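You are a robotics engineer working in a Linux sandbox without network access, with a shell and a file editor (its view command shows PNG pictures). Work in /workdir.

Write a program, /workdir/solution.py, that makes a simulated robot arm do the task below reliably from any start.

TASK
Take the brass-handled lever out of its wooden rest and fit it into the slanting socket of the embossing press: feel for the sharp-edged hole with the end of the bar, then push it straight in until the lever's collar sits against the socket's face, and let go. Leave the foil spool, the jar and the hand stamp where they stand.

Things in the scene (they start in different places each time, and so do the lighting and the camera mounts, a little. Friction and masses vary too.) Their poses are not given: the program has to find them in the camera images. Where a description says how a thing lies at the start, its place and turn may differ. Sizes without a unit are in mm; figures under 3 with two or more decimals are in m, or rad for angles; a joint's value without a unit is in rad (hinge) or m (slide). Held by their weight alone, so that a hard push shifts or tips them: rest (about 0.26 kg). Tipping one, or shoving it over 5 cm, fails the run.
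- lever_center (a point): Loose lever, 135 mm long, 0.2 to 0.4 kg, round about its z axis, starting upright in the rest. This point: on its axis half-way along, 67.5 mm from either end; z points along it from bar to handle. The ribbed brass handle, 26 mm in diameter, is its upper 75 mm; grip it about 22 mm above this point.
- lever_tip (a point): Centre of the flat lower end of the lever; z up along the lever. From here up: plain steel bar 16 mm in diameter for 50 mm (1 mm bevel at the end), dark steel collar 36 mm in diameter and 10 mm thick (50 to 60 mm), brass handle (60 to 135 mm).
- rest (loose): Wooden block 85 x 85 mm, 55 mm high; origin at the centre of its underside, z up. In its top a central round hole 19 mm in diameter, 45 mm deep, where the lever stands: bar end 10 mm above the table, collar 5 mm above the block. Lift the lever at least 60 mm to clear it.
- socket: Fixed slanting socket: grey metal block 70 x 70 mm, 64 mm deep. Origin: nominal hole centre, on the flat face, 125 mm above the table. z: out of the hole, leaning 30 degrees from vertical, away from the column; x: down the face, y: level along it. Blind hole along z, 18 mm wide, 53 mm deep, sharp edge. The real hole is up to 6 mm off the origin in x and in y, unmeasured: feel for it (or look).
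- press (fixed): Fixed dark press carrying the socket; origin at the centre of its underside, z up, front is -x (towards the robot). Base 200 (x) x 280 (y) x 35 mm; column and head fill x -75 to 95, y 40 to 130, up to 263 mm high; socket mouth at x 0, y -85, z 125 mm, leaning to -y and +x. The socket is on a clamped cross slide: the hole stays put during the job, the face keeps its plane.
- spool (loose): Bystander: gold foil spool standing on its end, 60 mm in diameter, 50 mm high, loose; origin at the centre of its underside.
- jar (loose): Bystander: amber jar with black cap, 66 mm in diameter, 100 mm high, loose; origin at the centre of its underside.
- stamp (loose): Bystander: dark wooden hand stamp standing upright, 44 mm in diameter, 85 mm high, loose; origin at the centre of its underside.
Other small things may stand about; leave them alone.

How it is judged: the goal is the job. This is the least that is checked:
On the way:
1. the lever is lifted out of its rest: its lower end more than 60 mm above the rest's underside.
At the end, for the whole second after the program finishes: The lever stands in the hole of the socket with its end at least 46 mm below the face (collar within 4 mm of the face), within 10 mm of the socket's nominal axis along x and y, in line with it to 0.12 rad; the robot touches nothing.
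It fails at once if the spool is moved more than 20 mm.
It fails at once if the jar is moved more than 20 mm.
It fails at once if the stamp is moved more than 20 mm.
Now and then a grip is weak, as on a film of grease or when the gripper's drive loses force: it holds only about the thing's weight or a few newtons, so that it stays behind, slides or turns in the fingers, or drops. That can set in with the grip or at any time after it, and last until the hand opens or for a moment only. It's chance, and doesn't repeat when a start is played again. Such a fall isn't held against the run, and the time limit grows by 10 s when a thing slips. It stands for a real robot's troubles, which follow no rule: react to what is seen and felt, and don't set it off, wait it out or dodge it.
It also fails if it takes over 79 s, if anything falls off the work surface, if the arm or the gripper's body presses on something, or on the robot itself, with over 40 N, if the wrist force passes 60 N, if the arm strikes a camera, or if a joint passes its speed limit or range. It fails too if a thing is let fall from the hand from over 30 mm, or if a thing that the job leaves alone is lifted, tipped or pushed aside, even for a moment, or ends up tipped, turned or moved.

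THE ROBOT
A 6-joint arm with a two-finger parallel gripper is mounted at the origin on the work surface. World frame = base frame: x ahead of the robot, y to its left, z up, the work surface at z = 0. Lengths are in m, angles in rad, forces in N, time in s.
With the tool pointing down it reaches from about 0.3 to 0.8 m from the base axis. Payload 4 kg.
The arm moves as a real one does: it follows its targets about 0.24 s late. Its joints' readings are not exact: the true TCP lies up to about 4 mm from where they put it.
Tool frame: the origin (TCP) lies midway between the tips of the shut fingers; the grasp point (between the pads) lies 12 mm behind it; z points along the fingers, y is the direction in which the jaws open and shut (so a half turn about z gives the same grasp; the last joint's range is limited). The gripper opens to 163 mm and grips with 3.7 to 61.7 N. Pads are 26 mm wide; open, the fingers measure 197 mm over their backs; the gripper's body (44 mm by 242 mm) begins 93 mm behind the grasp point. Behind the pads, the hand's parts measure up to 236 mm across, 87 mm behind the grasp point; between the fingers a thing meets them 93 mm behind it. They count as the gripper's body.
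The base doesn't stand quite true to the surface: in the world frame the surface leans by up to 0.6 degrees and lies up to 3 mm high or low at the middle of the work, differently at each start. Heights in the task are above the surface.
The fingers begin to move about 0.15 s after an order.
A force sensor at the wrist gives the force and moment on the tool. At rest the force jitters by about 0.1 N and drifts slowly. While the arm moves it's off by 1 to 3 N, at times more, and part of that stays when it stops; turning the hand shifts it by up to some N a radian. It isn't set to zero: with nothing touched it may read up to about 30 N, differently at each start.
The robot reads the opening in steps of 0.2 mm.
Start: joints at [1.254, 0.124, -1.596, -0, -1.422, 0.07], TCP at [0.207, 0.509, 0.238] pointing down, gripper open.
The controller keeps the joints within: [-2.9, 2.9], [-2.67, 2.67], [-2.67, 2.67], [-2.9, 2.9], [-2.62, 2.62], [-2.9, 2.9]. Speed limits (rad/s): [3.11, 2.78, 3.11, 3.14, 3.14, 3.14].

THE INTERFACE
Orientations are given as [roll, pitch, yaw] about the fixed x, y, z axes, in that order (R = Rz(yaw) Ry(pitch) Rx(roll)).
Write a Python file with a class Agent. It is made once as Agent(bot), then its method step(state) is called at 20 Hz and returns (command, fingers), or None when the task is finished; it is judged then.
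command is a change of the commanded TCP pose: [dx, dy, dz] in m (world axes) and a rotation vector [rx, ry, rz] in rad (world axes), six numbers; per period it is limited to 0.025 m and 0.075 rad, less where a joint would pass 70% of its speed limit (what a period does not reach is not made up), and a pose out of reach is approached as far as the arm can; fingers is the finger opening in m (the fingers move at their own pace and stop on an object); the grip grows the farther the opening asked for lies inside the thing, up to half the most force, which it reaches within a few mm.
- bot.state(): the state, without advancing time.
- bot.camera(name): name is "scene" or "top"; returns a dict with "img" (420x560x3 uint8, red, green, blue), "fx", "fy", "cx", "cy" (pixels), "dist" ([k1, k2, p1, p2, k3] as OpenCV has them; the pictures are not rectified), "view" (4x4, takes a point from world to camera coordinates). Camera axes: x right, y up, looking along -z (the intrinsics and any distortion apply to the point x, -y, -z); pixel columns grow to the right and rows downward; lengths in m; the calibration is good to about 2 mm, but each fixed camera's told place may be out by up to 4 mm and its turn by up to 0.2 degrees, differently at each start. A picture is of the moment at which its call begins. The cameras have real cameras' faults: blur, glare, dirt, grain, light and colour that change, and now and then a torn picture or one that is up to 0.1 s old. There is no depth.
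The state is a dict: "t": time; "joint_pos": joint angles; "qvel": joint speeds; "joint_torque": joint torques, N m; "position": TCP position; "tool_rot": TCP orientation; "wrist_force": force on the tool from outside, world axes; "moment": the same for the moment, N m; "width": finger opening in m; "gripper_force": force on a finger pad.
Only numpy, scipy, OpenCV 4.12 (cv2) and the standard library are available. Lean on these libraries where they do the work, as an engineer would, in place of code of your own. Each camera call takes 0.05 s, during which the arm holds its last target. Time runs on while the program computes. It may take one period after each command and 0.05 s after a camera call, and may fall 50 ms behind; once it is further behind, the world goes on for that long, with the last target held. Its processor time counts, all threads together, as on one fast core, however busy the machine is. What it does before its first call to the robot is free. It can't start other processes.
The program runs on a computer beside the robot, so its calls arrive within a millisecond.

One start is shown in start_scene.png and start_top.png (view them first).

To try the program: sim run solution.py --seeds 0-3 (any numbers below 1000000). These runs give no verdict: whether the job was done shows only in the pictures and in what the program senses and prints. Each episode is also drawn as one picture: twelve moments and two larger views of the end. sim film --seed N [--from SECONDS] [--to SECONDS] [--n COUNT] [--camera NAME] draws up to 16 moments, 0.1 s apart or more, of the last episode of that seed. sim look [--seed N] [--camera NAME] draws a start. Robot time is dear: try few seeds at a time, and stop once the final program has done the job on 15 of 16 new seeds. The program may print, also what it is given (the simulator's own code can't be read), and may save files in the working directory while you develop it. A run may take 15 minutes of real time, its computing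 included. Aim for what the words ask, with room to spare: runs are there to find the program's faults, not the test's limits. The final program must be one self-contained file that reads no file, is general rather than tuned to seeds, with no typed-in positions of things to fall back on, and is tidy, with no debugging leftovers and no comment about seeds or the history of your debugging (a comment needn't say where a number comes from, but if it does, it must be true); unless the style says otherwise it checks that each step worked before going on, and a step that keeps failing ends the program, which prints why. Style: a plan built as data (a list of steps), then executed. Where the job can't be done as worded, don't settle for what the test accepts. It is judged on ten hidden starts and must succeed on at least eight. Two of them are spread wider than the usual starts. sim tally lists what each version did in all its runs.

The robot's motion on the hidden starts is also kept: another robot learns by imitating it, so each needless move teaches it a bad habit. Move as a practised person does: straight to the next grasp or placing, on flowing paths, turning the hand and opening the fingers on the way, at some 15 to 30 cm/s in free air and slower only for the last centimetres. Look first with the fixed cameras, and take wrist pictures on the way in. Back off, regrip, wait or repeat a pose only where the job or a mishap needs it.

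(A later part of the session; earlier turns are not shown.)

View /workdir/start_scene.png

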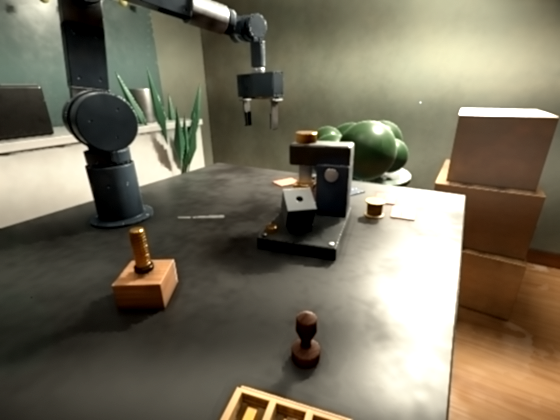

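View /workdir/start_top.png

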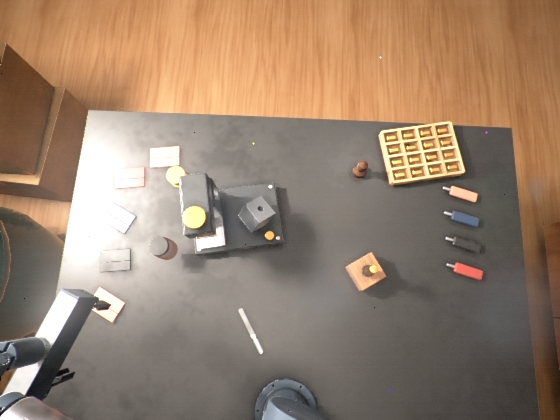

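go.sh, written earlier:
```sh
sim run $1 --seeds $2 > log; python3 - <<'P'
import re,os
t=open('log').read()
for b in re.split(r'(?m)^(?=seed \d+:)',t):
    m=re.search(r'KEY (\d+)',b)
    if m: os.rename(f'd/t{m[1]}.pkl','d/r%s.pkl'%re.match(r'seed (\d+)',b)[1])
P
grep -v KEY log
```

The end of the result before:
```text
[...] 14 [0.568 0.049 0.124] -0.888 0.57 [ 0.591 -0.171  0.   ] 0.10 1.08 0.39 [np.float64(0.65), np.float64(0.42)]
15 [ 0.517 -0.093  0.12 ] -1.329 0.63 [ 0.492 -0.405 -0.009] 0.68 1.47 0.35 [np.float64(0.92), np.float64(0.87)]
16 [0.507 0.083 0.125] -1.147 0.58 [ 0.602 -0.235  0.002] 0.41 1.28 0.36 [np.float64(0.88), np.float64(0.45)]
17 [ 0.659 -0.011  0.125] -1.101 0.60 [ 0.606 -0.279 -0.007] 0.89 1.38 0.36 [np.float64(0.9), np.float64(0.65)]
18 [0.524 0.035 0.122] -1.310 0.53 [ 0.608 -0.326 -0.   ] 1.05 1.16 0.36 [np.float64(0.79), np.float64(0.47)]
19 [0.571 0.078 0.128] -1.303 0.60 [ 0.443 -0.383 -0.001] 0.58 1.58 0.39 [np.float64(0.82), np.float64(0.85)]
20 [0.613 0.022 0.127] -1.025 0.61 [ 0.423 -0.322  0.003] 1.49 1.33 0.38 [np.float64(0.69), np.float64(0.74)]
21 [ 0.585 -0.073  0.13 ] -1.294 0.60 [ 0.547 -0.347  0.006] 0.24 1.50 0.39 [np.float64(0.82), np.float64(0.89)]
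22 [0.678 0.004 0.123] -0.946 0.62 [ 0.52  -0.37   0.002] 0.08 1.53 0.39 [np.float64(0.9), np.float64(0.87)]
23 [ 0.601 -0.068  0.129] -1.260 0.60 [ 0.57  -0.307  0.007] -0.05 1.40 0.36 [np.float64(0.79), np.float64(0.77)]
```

```bash
cd /workdir; bash go.sh dbg.py 0-5
```

```text
seed 0: ran (17.98 s, 0.58 s of it while the program computed)
  peaks (forces smoothed over 0.04 s; joint_speed as a share of its limit): {'wrist_N': 21.87, 'joint_speed': 0.23}
  printed:
    socket [0.59  0.05  0.131] -1.259264904391007 0.5171732288967119
    rest [ 0.568 -0.281  0.004] 1.3899234084753829
    sight [3.333 0.428 2.191 0.017] 0.6268281634677622
    feel 10.6333 [ 0.026  0.033 -0.902]
    push 12.7333 [-2.185  0.549 -3.993]
    pushed 14.7333 [ -2.111   0.636 -50.16 ] [-0.334 -5.419 15.288]
    gap [ 1.666  0.493 -1.402] 0.6595427242717758
    gap [ 1.996 -1.978 -3.503] 0.7093249542814949
    The lever is seated in the socket.
seed 1: ran (17.45 s, 0.55 s of it while the program computed)
  peaks (forces smoothed over 0.04 s; joint_speed as a share of its limit): {'wrist_N': 12.05, 'joint_speed': 0.27}
  printed:
    socket [0.643 0.141 0.122] -0.8054136511390937 0.5725659061854755
    rest [ 0.445 -0.285 -0.004] 1.3505499523245206
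    sight [-2.138 -1.765 -0.499 -0.033] 0.631820051423284
    push 11.35 [-0.04  -0.104 -5.039]
    pushed 14.15 [ -0.09   -0.04  -46.388] [-0.577  0.126 13.163]
    gap [-0.639  0.524 -0.882] 0.7788285826262309
    gap [ 1.986 -0.097  1.196] 0.8121228276784604
    The lever is seated in the socket.
seed 2: ran (16.19 s, 0.49 s of it while the program computed)
  peaks (forces smoothed over 0.04 s; joint_speed as a share of its limit): {'wrist_N': 19.13, 'joint_speed': 0.23}
  printed:
    socket [ 0.532 -0.036  0.124] -1.2898465314891334 0.5359712399646341
    rest [ 0.51  -0.271 -0.   ] 1.3102802648132599
    sight [ 0.05  -1.505 -2.643 -0.025] 0.6097496390712658
    feel 9.9417 [ 0.113  0.132 -0.893]
    push 10.8417 [ 0.895  0.944 -3.922]
    pushed 12.9417 [  1.01    1.937 -50.024] [-0.768 -3.135 15.416]
    gap [ 0.374  1.999 -1.092] 0.7221459413020339
    gap [ 1.999 -1.353 -1.581] 0.8087459336624545
    The lever is seated in the socket.
seed 3: ran (16.6 s, 0.5 s of it while the program computed)
  peaks (forces smoothed over 0.04 s; joint_speed as a share of its limit): {'wrist_N': 16.22, 'joint_speed': 0.23}
  printed:
    socket [0.483 0.032 0.123] -1.0107011794864256 0.5847061475512491
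    rest [ 0.45  -0.288 -0.003] 1.2479391150004238
    sight [ 0.33   0.108 -2.81   0.015] 0.658351417644407
    feel 10.05 [0.029 0.074 0.626]
    push 11.4 [ 0.631  1.792 -2.514]
    pushed 13.35 [ -0.234   1.25  -49.264] [-1.015 -1.994 13.212]
    gap [-0.964  0.509 -1.189] 0.6028704537650604
    gap [ 1.037 -0.064 -1.829] 0.8712409723476667
    The lever is seated in the socket.
seed 4: ran (15.91 s, 0.51 s of it while the program computed)
  peaks (forces smoothed over 0.04 s; joint_speed as a share of its limit): {'wrist_N': 16.78, 'joint_speed': 0.22}
  printed:
    socket [0.564 0.087 0.13 ] -1.2980566737756538 0.5401167676806748
    rest [ 0.568 -0.237  0.005] 1.3066964433472004
    sight [0.079 2.556 2.133 0.026] 0.5957915328477807
    push 10.7583 [-0.004 -0.026 -5.404]
    pushed 12.6583 [  0.133   0.276 -49.964] [-0.176 -2.088 12.162]
    gap [ 0.414 -1.952 -1.663] 0.6974666259072415
    gap [ 1.996 -0.187 -1.735] 0.8391826338797919
    The lever is seated in the socket.
seed 5: ran (17.62 s, 0.47 s of it while the program computed)
  peaks (forces smoothed over 0.04 s; joint_speed as a share of its limit): {'wrist_N': 14.12, 'joint_speed': 0.24}
  printed:
    socket [ 0.542 -0.023  0.126] -1.1867345835661647 0.5893762507454026
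    rest [ 0.368 -0.354 -0.006] 1.3741129686175364
    sight [-7.591  1.166 -6.219  0.048] 0.6599184449321476
    feel 10.3167 [-0.085  0.194  0.63 ]
    push 12.4167 [-2.221  0.983 -2.545]
    pushed 14.3667 [ -0.727   1.016 -47.918] [ 2.593 -2.407 10.844]
    gap [-1.964  0.488 -0.537] 0.7075395728796887
    gap [ 1.981 -0.374 -0.464] 0.8151538118606476
    The lever is seated in the socket.
seed 0 drawn, picture: /workdir/pics/film_32_0.png
seed 1 drawn, picture: /workdir/pics/film_32_1.png
seed 2 drawn, picture: /workdir/pics/film_32_2.png
seed 3 drawn, picture: /workdir/pics/film_32_3.png
seed 4 drawn, picture: /workdir/pics/film_32_4.png
seed 5 drawn, picture: /workdir/pics/film_32_5.png
6 run
```

View /workdir/pics/film_32_5.png

```bash
cd /workdir; cat > tr.py <<'E'
import pickle,sys,numpy as np
np.set_printoptions(precision=1,suppress=True,linewidth=200,floatmode='fixed')
from scipy.spatial.transform import Rotation as Ro
s=sys.argv[1];tags=sys.argv[2].split(',');n=int(sys.argv[3])
log,pics,I=pickle.load(open(f'd/r{s}.pkl','rb'));S=I['socket']
for i,l in enumerate(log):
    if l['tag'] in tags and i%n==0:
        R=Ro.from_euler('xyz',l['tool_rot']).as_matrix()
        if l['tag'] in('enter','push','back_off'): print(l['tag'],'%.2f'%l['t'],(l['position']+R@l['held_tip']-I['hole'])@S*1e3,(l['cp']-l['position'])@S*1e3,(l['wrist_force']-l['free_force'])@S,'%.1f %.1f'%(l['width']*1e3,l['gripper_force']))
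        else: print(l['tag'],'%.2f'%l['t'],l['position']*1e3,(l['cp']-l['position'])*1e3,l['wrist_force'],'%.1f %.1f'%(l['width']*1e3,l['gripper_force']))
E
python3 tr.py 0 enter,push 2; python3 tr.py 1 enter,push 3;python3 tr.py 5 grip,enter 2
```

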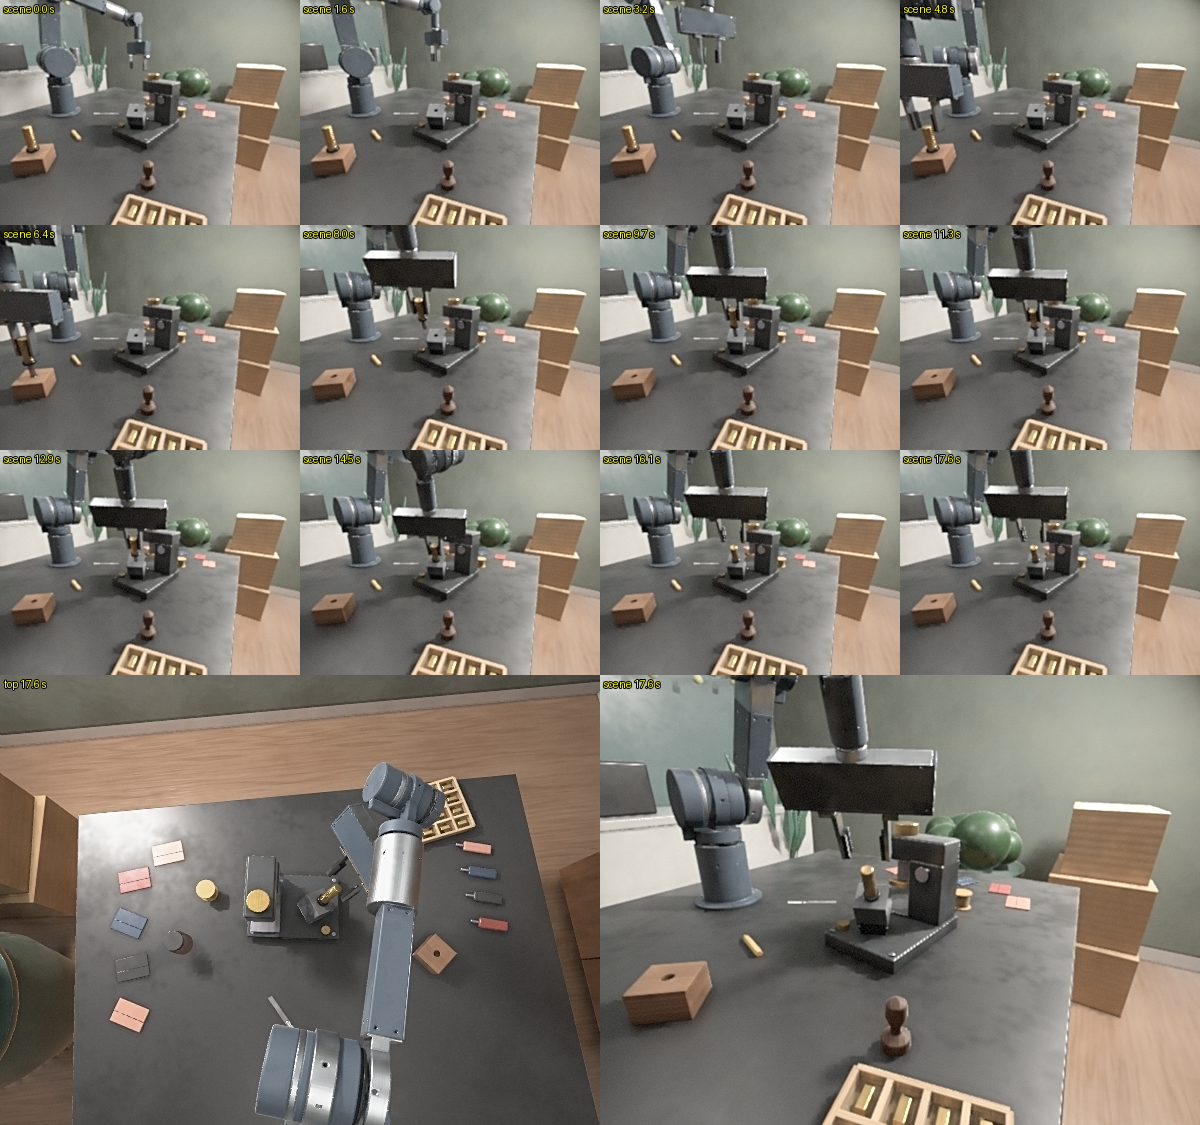

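```text
enter 8.83 [-3.8 -0.1 37.8] [ 0.7 -0.3 -0.9] [-0.0 -0.2  0.0] 25.4 30.8
enter 8.93 [-3.9 -0.1 37.8] [ 1.0 -0.3 -2.2] [-0.1 -0.4 -0.0] 25.4 30.8
enter 9.03 [-3.9 -0.0 37.6] [ 1.4 -0.3 -5.1] [ 0.0 -0.3  0.4] 25.4 30.8
enter 9.13 [-3.7  0.0 36.8] [ 2.0 -0.4 -9.2] [-0.1 -0.3  0.4] 25.4 30.8
enter 9.23 [-3.4  0.1 34.8] [  2.6  -0.4 -13.5] [-0.1 -0.4  0.2] 25.4 30.8
enter 9.33 [-2.8  0.1 31.1] [  2.8  -0.4 -16.5] [0.0 0.3 0.1] 25.4 30.8
enter 9.43 [-2.1  0.0 25.9] [  2.6  -0.3 -16.7] [-0.4 -0.4  0.3] 25.4 30.8
enter 9.53 [-1.4 -0.1 19.8] [  2.1  -0.2 -14.3] [ 0.3  0.2 -0.1] 25.4 30.8
enter 9.63 [-0.9 -0.3 14.1] [  1.5  -0.1 -10.3] [0.2 0.1 0.1] 25.4 30.8
enter 9.73 [-0.5 -0.3  9.6] [ 1.2 -0.1 -6.2] [ 0.2 -0.0 -0.2] 25.4 30.8
enter 9.83 [-0.3 -0.2  6.7] [ 1.0 -0.1 -3.8] [-0.1  0.0  0.1] 25.4 30.8
enter 9.93 [-0.2 -0.0  5.2] [ 1.0 -0.2 -3.2] [-0.2 -0.5  0.2] 25.4 30.8
enter 10.03 [-0.1  0.2  4.4] [ 0.9 -0.4 -3.3] [-0.1 -0.3 -0.1] 25.4 30.8
enter 10.13 [0.0 0.2 3.5] [ 0.8 -0.5 -3.3] [-0.1  0.3  0.0] 25.4 30.8
enter 10.23 [0.0 0.1 2.5] [ 0.7 -0.4 -3.2] [-0.1 -0.3  0.0] 25.4 30.8
enter 10.33 [0.0 0.1 1.5] [ 0.7 -0.4 -3.1] [0.2 0.0 0.1] 25.4 30.8
enter 10.43 [0.0 0.0 0.6] [ 0.7 -0.3 -3.1] [ 0.0 -0.0  0.1] 25.4 30.8
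enter 10.53 [ 0.0 -0.0 -0.3] [ 0.7 -0.3 -3.1] [-0.1 -0.1  0.0] 25.4 30.8
enter 10.63 [ 0.0  0.0 -0.9] [ 1.7 -0.2 -2.9] [-0.4 -0.6  5.7] 25.4 30.9
enter 10.73 [ 0.0  0.2 -1.1] [ 1.8  0.1 -2.3] [-0.8 -1.5  9.2] 25.4 30.9
enter 10.83 [ 0.2  0.3 -1.2] [ 1.6  0.5 -1.5] [-1.1 -2.2 10.6] 25.4 30.9
enter 10.93 [ 0.2  0.3 -1.2] [ 1.2  0.8 -1.0] [-1.1 -2.0 10.4] 25.4 30.9
enter 11.03 [ 0.2  0.3 -1.2] [ 0.8  1.1 -0.4] [-1.2 -2.1 10.5] 25.4 30.9
enter 11.13 [ 0.2  0.3 -1.2] [0.1 1.2 0.2] [-1.0 -2.1 10.5] 25.4 30.9
enter 11.23 [ 0.2  0.4 -1.1] [-0.5  0.9  0.4] [-1.0 -3.0  6.5] 25.4 30.9
enter 11.33 [-0.2  0.8 -1.0] [-0.8  0.1  0.4] [-0.4 -3.6  4.4] 25.4 30.9
enter 11.43 [-0.7  1.2 -1.1] [-0.6 -0.7  0.3] [-0.7 -2.0  0.1] 25.4 30.9
enter 11.53 [-1.3  1.2 -1.3] [-0.1 -0.8  0.1] [-0.5 -2.0  0.3] 25.4 30.9
enter 11.63 [-1.4  1.2 -1.3] [ 0.1 -0.8 -0.2] [-0.5 -1.8  0.4] 25.4 30.9
enter 11.73 [-1.5  1.2 -1.4] [ 0.1 -0.9 -0.5] [-0.3 -1.6  0.2] 25.4 30.9
enter 11.83 [-1.5  1.2 -1.4] [ 0.1 -0.9 -0.8] [-0.1 -1.8 -0.4] 25.4 30.9
enter 11.93 [-1.8  1.3 -1.0] [ 0.4 -1.1 -1.6] [ 0.0 -1.4 -0.3] 25.4 30.9
enter 12.03 [-2.1  1.1 -0.8] [ 0.8 -0.9 -2.2] [ 0.5 -0.7 -0.0] 25.4 30.9
enter 12.13 [-2.4  0.5 -1.2] [ 1.0 -0.4 -2.1] [ 0.1 -0.1 -0.2] 25.4 30.8
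enter 12.23 [-2.3  0.5 -1.9] [ 0.9 -0.3 -1.9] [-0.1  0.0 -0.2] 25.4 30.8
enter 12.33 [-2.2  0.4 -2.4] [ 0.8 -0.3 -1.7] [-0.5 -0.0 -0.0] 25.4 30.8
enter 12.43 [-2.1  0.5 -2.8] [ 0.8 -0.3 -1.6] [-0.2 -0.4 -0.1] 25.4 30.8
enter 12.53 [-2.2  0.5 -3.3] [ 0.9 -0.3 -1.6] [-0.4  0.1 -0.1] 25.4 30.8
enter 12.63 [-2.2  0.6 -3.6] [ 0.9 -0.3 -1.5] [-0.4 -0.1  0.1] 25.4 30.8
push 12.73 [-2.2  0.5 -4.0] [ 0.8 -0.3 -3.4] [-0.2 -0.1 -0.0] 25.4 30.8
push 12.83 [-2.2  0.6 -4.4] [ 0.8 -0.3 -6.9] [-0.3  0.1  0.3] 25.4 30.8
push 12.93 [-2.1  0.6 -5.6] [ 0.7 -0.4 -9.5] [-0.0 -0.6  0.5] 25.4 30.9
push 13.03 [-1.9  0.5 -8.4] [  0.6  -0.3 -10.5] [ 0.2 -0.3  0.5] 25.4 30.8
push 13.13 [ -2.1   0.5 -12.0] [  0.7  -0.3 -10.7] [-0.2 -0.3  0.4] 25.4 30.8
push 13.23 [ -2.1   0.5 -15.6] [  0.8  -0.3 -11.0] [ 0.1 -0.1 -0.1] 25.4 30.8
push 13.33 [ -2.1   0.5 -19.3] [  0.8  -0.3 -11.4] [-0.2 -0.7  0.1] 25.4 30.8
push 13.43 [ -2.1   0.5 -23.1] [  0.8  -0.3 -11.6] [-0.7 -0.7  0.1] 25.4 30.8
push 13.53 [ -2.1   0.5 -27.0] [  0.8  -0.3 -11.7] [-0.5 -0.2 -0.6] 25.4 30.8
push 13.63 [ -2.1   0.5 -30.9] [  0.8  -0.3 -11.1] [ 0.5 -0.6 -0.1] 25.4 30.8
push 13.73 [ -2.2   0.5 -34.7] [ 0.8 -0.3 -9.9] [-0.1 -0.1  0.1] 25.4 30.8
push 13.83 [ -2.2   0.5 -38.2] [ 0.9 -0.3 -8.3] [ 0.1 -1.0  0.1] 25.4 30.8
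push 13.93 [ -2.3   0.5 -41.2] [ 0.9 -0.3 -6.6] [-0.0 -1.1  0.1] 25.4 30.8
push 14.03 [ -2.3   0.6 -43.5] [ 1.0 -0.3 -5.2] [-0.3 -0.8 -0.1] 25.4 30.8
push 14.13 [ -2.3   0.6 -45.1] [ 1.0 -0.4 -4.5] [ 0.0 -1.0  0.1] 25.4 30.9
push 14.23 [ -2.3   0.6 -46.4] [ 1.0 -0.4 -4.1] [ 0.0 -1.6  0.4] 25.4 30.9
push 14.33 [ -2.3   0.7 -47.4] [ 1.0 -0.5 -4.0] [ 0.2 -1.7  0.5] 25.4 30.9
push 14.43 [ -2.3   0.7 -48.3] [ 1.1 -0.5 -3.9] [ 0.7 -1.8  0.3] 25.4 30.9
push 14.53 [ -2.3   0.7 -49.4] [ 1.0 -0.6 -3.7] [ 0.2 -1.4  0.7] 25.4 30.9
push 14.63 [ -2.2   0.6 -50.1] [ 0.9 -0.6 -3.2] [ 0.5 -3.7 11.1] 25.4 30.8
enter 8.90 [ 1.7  1.5 37.4] [ 0.7  0.4 -2.9] [-0.3 -0.2 -0.2] 25.4 30.8
enter 9.35 [ 1.7  2.2 35.3] [ 0.5 -0.6 -2.4] [-0.1 -0.1 -0.0] 25.4 30.8
enter 9.50 [ 1.9  2.2 34.2] [-0.2 -1.1 -7.0] [-0.0  0.0  0.2] 25.4 30.8
enter 9.65 [ 2.3  1.9 29.3] [ -1.4  -1.7 -11.5] [0.3 0.1 0.1] 25.4 30.8
enter 9.80 [ 0.9  1.9 23.9] [ -0.4  -2.0 -14.9] [-0.4 -0.5  0.5] 25.4 30.8
enter 9.95 [-0.4  1.3 16.8] [  0.9  -1.5 -12.7] [ 0.2 -0.1 -0.5] 25.4 30.8
enter 10.10 [-0.6  0.5  9.7] [ 1.1 -0.8 -6.6] [ 0.1  0.3 -0.3] 25.4 30.8
enter 10.25 [-0.3  0.3  5.6] [ 0.9 -0.7 -3.9] [ 0.1  0.1 -0.4] 25.4 30.8
enter 10.40 [0.1 0.4 3.8] [ 0.6 -0.8 -3.4] [ 0.0  0.2 -0.1] 25.4 30.8
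enter 10.55 [0.1 0.1 2.3] [ 0.5 -0.6 -3.2] [-0.4 -0.0 -0.2] 25.4 30.8
enter 10.70 [0.1 0.0 0.8] [ 0.5 -0.5 -3.1] [-0.4 -0.1 -0.1] 25.4 30.8
enter 10.85 [ 0.1  0.0 -0.5] [ 0.5 -0.5 -3.2] [-0.6  0.2  0.4] 25.4 30.8
enter 11.00 [-0.1 -0.1 -1.8] [ 0.7 -0.4 -3.2] [-0.7 -0.2  0.1] 25.4 30.8
enter 11.15 [-0.1 -0.0 -3.3] [ 0.7 -0.4 -3.0] [-0.5 -0.2 -0.3] 25.4 30.8
enter 11.30 [-0.0 -0.1 -4.6] [ 0.7 -0.4 -3.1] [-1.0 -0.6 -0.1] 25.4 30.9
push 11.45 [-0.0 -0.1 -5.9] [ 0.7 -0.4 -7.7] [-1.1 -0.7  0.4] 25.4 30.9
push 11.60 [ 0.0 -0.0 -9.0] [  0.5  -0.5 -10.4] [-2.2 -1.2  0.0] 25.4 30.9
push 11.75 [ -0.0  -0.1 -14.1] [  0.5  -0.5 -11.1] [-1.6 -0.8 -0.0] 25.4 30.9
push 11.90 [ -0.1  -0.1 -19.6] [  0.5  -0.6 -11.4] [-1.8 -0.7  0.4] 25.4 30.9
push 12.05 [ -0.2  -0.1 -25.4] [  0.5  -0.5 -11.4] [-1.2 -0.7  0.4] 25.4 30.9
push 12.20 [ -0.2  -0.2 -31.1] [  0.5  -0.5 -11.0] [-1.7 -0.5  0.1] 25.4 30.9
push 12.35 [ -0.3  -0.2 -36.8] [ 0.5 -0.5 -8.8] [-0.9 -0.7  0.1] 25.4 30.9
push 12.50 [ -0.3  -0.3 -41.6] [ 0.5 -0.5 -6.0] [-1.8 -0.6  0.3] 25.4 30.8
push 12.65 [ -0.4  -0.3 -44.8] [ 0.5 -0.5 -4.1] [-1.7 -0.4  0.2] 25.4 30.8
push 12.80 [ -0.2  -0.2 -46.4] [ 0.3 -0.6 -3.5] [-2.2 -0.2  9.2] 25.4 30.9
push 12.95 [ -0.1  -0.1 -46.4] [ 0.2 -0.6 -3.4] [-2.3 -1.1 12.9] 25.4 31.0
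push 13.10 [ -0.1  -0.0 -46.4] [ 0.1 -0.7 -2.8] [-1.7 -1.1 14.2] 25.4 31.0
push 13.25 [ -0.1  -0.0 -46.4] [ 0.1 -0.8 -2.3] [-1.3 -0.9 13.3] 25.4 31.0
push 13.40 [ -0.1  -0.0 -46.4] [-0.0 -0.8 -1.9] [-1.4 -1.0 13.3] 25.4 31.0
push 13.55 [ -0.1  -0.0 -46.4] [-0.1 -0.8 -1.5] [-1.3 -0.9 13.2] 25.4 31.0
push 13.70 [ -0.1  -0.0 -46.4] [-0.1 -0.9 -1.0] [-1.3 -1.0 13.2] 25.4 31.0
push 13.85 [ -0.1  -0.0 -46.4] [-0.2 -0.9 -0.6] [-1.3 -0.9 13.2] 25.4 31.0
push 14.00 [ -0.1  -0.0 -46.4] [-0.2 -0.9 -0.2] [-1.3 -0.9 13.3] 25.4 31.0
grip 5.22 [ 368.8 -354.9   89.0] [-0.7  0.4 -4.3] [  4.1 -13.8  -1.9] 60.0 0.0
grip 5.32 [ 368.8 -354.9   87.5] [-0.8  0.4 -2.9] [  4.3 -13.7  -2.3] 60.0 0.0
grip 5.42 [ 368.7 -354.8   86.6] [-0.6  0.3 -2.0] [  4.5 -13.6  -2.5] 55.7 0.0
grip 5.52 [ 368.5 -354.6   85.9] [-0.5  0.1 -1.3] [  4.3 -14.0  -2.7] 38.6 0.0
grip 5.62 [ 368.4 -354.6   85.6] [-0.4  0.2 -1.0] [  4.8 -13.6   0.8] 25.4 30.8
enter 8.92 [ 7.5 -1.1 29.3] [ 0.0  0.0 -0.7] [-0.1 -0.0 -0.1] 25.4 30.8
enter 9.02 [ 7.5 -1.1 29.2] [-0.7  0.1 -2.1] [-0.1 -0.2 -0.1] 25.4 30.8
enter 9.12 [ 7.5 -1.0 28.9] [-2.2  0.3 -5.2] [-0.5  0.1  0.2] 25.4 30.8
enter 9.22 [ 7.4 -1.1 27.4] [-4.2  0.6 -9.0] [-0.2  0.1  0.1] 25.4 30.9
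enter 9.32 [ 6.7 -1.0 24.0] [ -5.6   0.8 -11.8] [-0.1  0.0  0.3] 25.4 30.9
enter 9.42 [ 5.0 -0.9 19.9] [ -4.9   0.8 -12.6] [-0.3  0.2 -0.4] 25.4 30.8
enter 9.52 [ 2.8 -0.5 15.7] [ -2.8   0.5 -11.2] [ 0.2 -0.1 -0.0] 25.4 30.8
enter 9.62 [ 1.0 -0.3 11.4] [-1.0  0.3 -7.9] [-0.4  0.2  0.4] 25.4 30.8
enter 9.72 [ 0.2 -0.1  7.8] [-0.2  0.2 -4.8] [-0.3  0.6 -0.4] 25.4 30.9
enter 9.82 [-0.0 -0.1  5.5] [ 0.0  0.1 -3.4] [-0.4  0.0 -0.5] 25.4 30.8
enter 9.92 [0.0 0.1 4.2] [ 0.0 -0.0 -3.1] [-0.2  0.2 -0.3] 25.4 30.8
enter 10.02 [0.0 0.2 3.2] [-0.0 -0.2 -3.0] [ 0.1  0.2 -0.1] 25.4 30.8
enter 10.12 [-0.0  0.2  2.3] [ 0.0 -0.2 -2.9] [ 0.0  0.5 -0.3] 25.4 30.8
enter 10.22 [-0.1  0.2  1.3] [ 0.1 -0.1 -2.9] [ 0.1  0.4 -0.1] 25.4 30.9
enter 10.32 [-0.1  0.2  0.6] [ 1.1  0.0 -2.5] [-0.5  0.1  6.0] 25.4 30.9
enter 10.42 [-0.1  0.4  0.5] [ 1.2  0.3 -2.1] [-1.1 -0.4  8.9] 25.4 30.9
enter 10.52 [0.1 0.5 0.4] [ 1.0  0.7 -1.4] [-1.8 -1.1 10.9] 25.4 30.9
enter 10.62 [0.1 0.5 0.4] [ 0.7  1.0 -0.7] [-1.6 -1.0 11.0] 25.4 30.9
enter 10.72 [0.1 0.5 0.4] [ 0.2  1.3 -0.1] [-1.6 -1.0 11.1] 25.4 30.9
enter 10.82 [0.1 0.5 0.4] [-0.4  1.4  0.4] [-1.7 -1.1 11.0] 25.4 30.9
enter 10.92 [0.0 0.6 0.5] [-1.1  1.2  0.8] [-1.2 -1.4  8.0] 25.4 30.9
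enter 11.02 [-0.2  1.2  0.7] [-1.4  0.3  0.7] [-0.3 -1.3  3.2] 25.4 30.9
enter 11.12 [-0.9  1.5  0.7] [-1.1 -0.4  0.4] [ 0.1 -0.3  1.3] 25.4 30.9
enter 11.22 [-1.5  1.6  0.6] [-0.5 -0.5  0.1] [ 0.2  0.2 -0.4] 25.4 30.8
enter 11.32 [-1.7  1.5  0.6] [-0.3 -0.5 -0.2] [ 0.1  0.4 -0.3] 25.4 30.8
enter 11.42 [-1.8  1.5  0.6] [-0.2 -0.5 -0.6] [ 0.0  0.5 -0.4] 25.4 30.9
enter 11.52 [-1.9  1.5  0.5] [-0.2 -0.5 -1.0] [ 0.1  0.3 -0.5] 25.4 30.9
enter 11.62 [-1.9  1.5  0.5] [-0.1 -0.5 -1.3] [-0.0  0.5 -0.3] 25.4 30.8
enter 11.72 [-2.0  1.5  0.4] [-0.0 -0.6 -1.7] [-0.0  0.2 -0.1] 25.4 30.8
enter 11.82 [-2.4  1.1  0.1] [ 0.3 -0.2 -1.7] [-0.0 -0.3 -0.3] 25.4 30.8
enter 11.92 [-2.6  0.7 -0.5] [ 0.5  0.2 -1.5] [ 0.1 -0.2 -0.2] 25.4 30.8
enter 12.02 [-2.5  0.8 -1.0] [ 0.4  0.1 -1.4] [-0.1  0.2 -0.1] 25.4 30.8
enter 12.12 [-2.4  0.9 -1.4] [ 0.3  0.0 -1.4] [ 0.1  0.5 -0.1] 25.4 30.9
enter 12.22 [-2.3  1.0 -1.8] [ 0.3  0.0 -1.3] [-0.1  0.5 -0.1] 25.4 30.8
enter 12.32 [-2.3  1.0 -2.2] [ 0.2 -0.0 -1.3] [-0.1 -0.2 -0.4] 25.4 30.8
```

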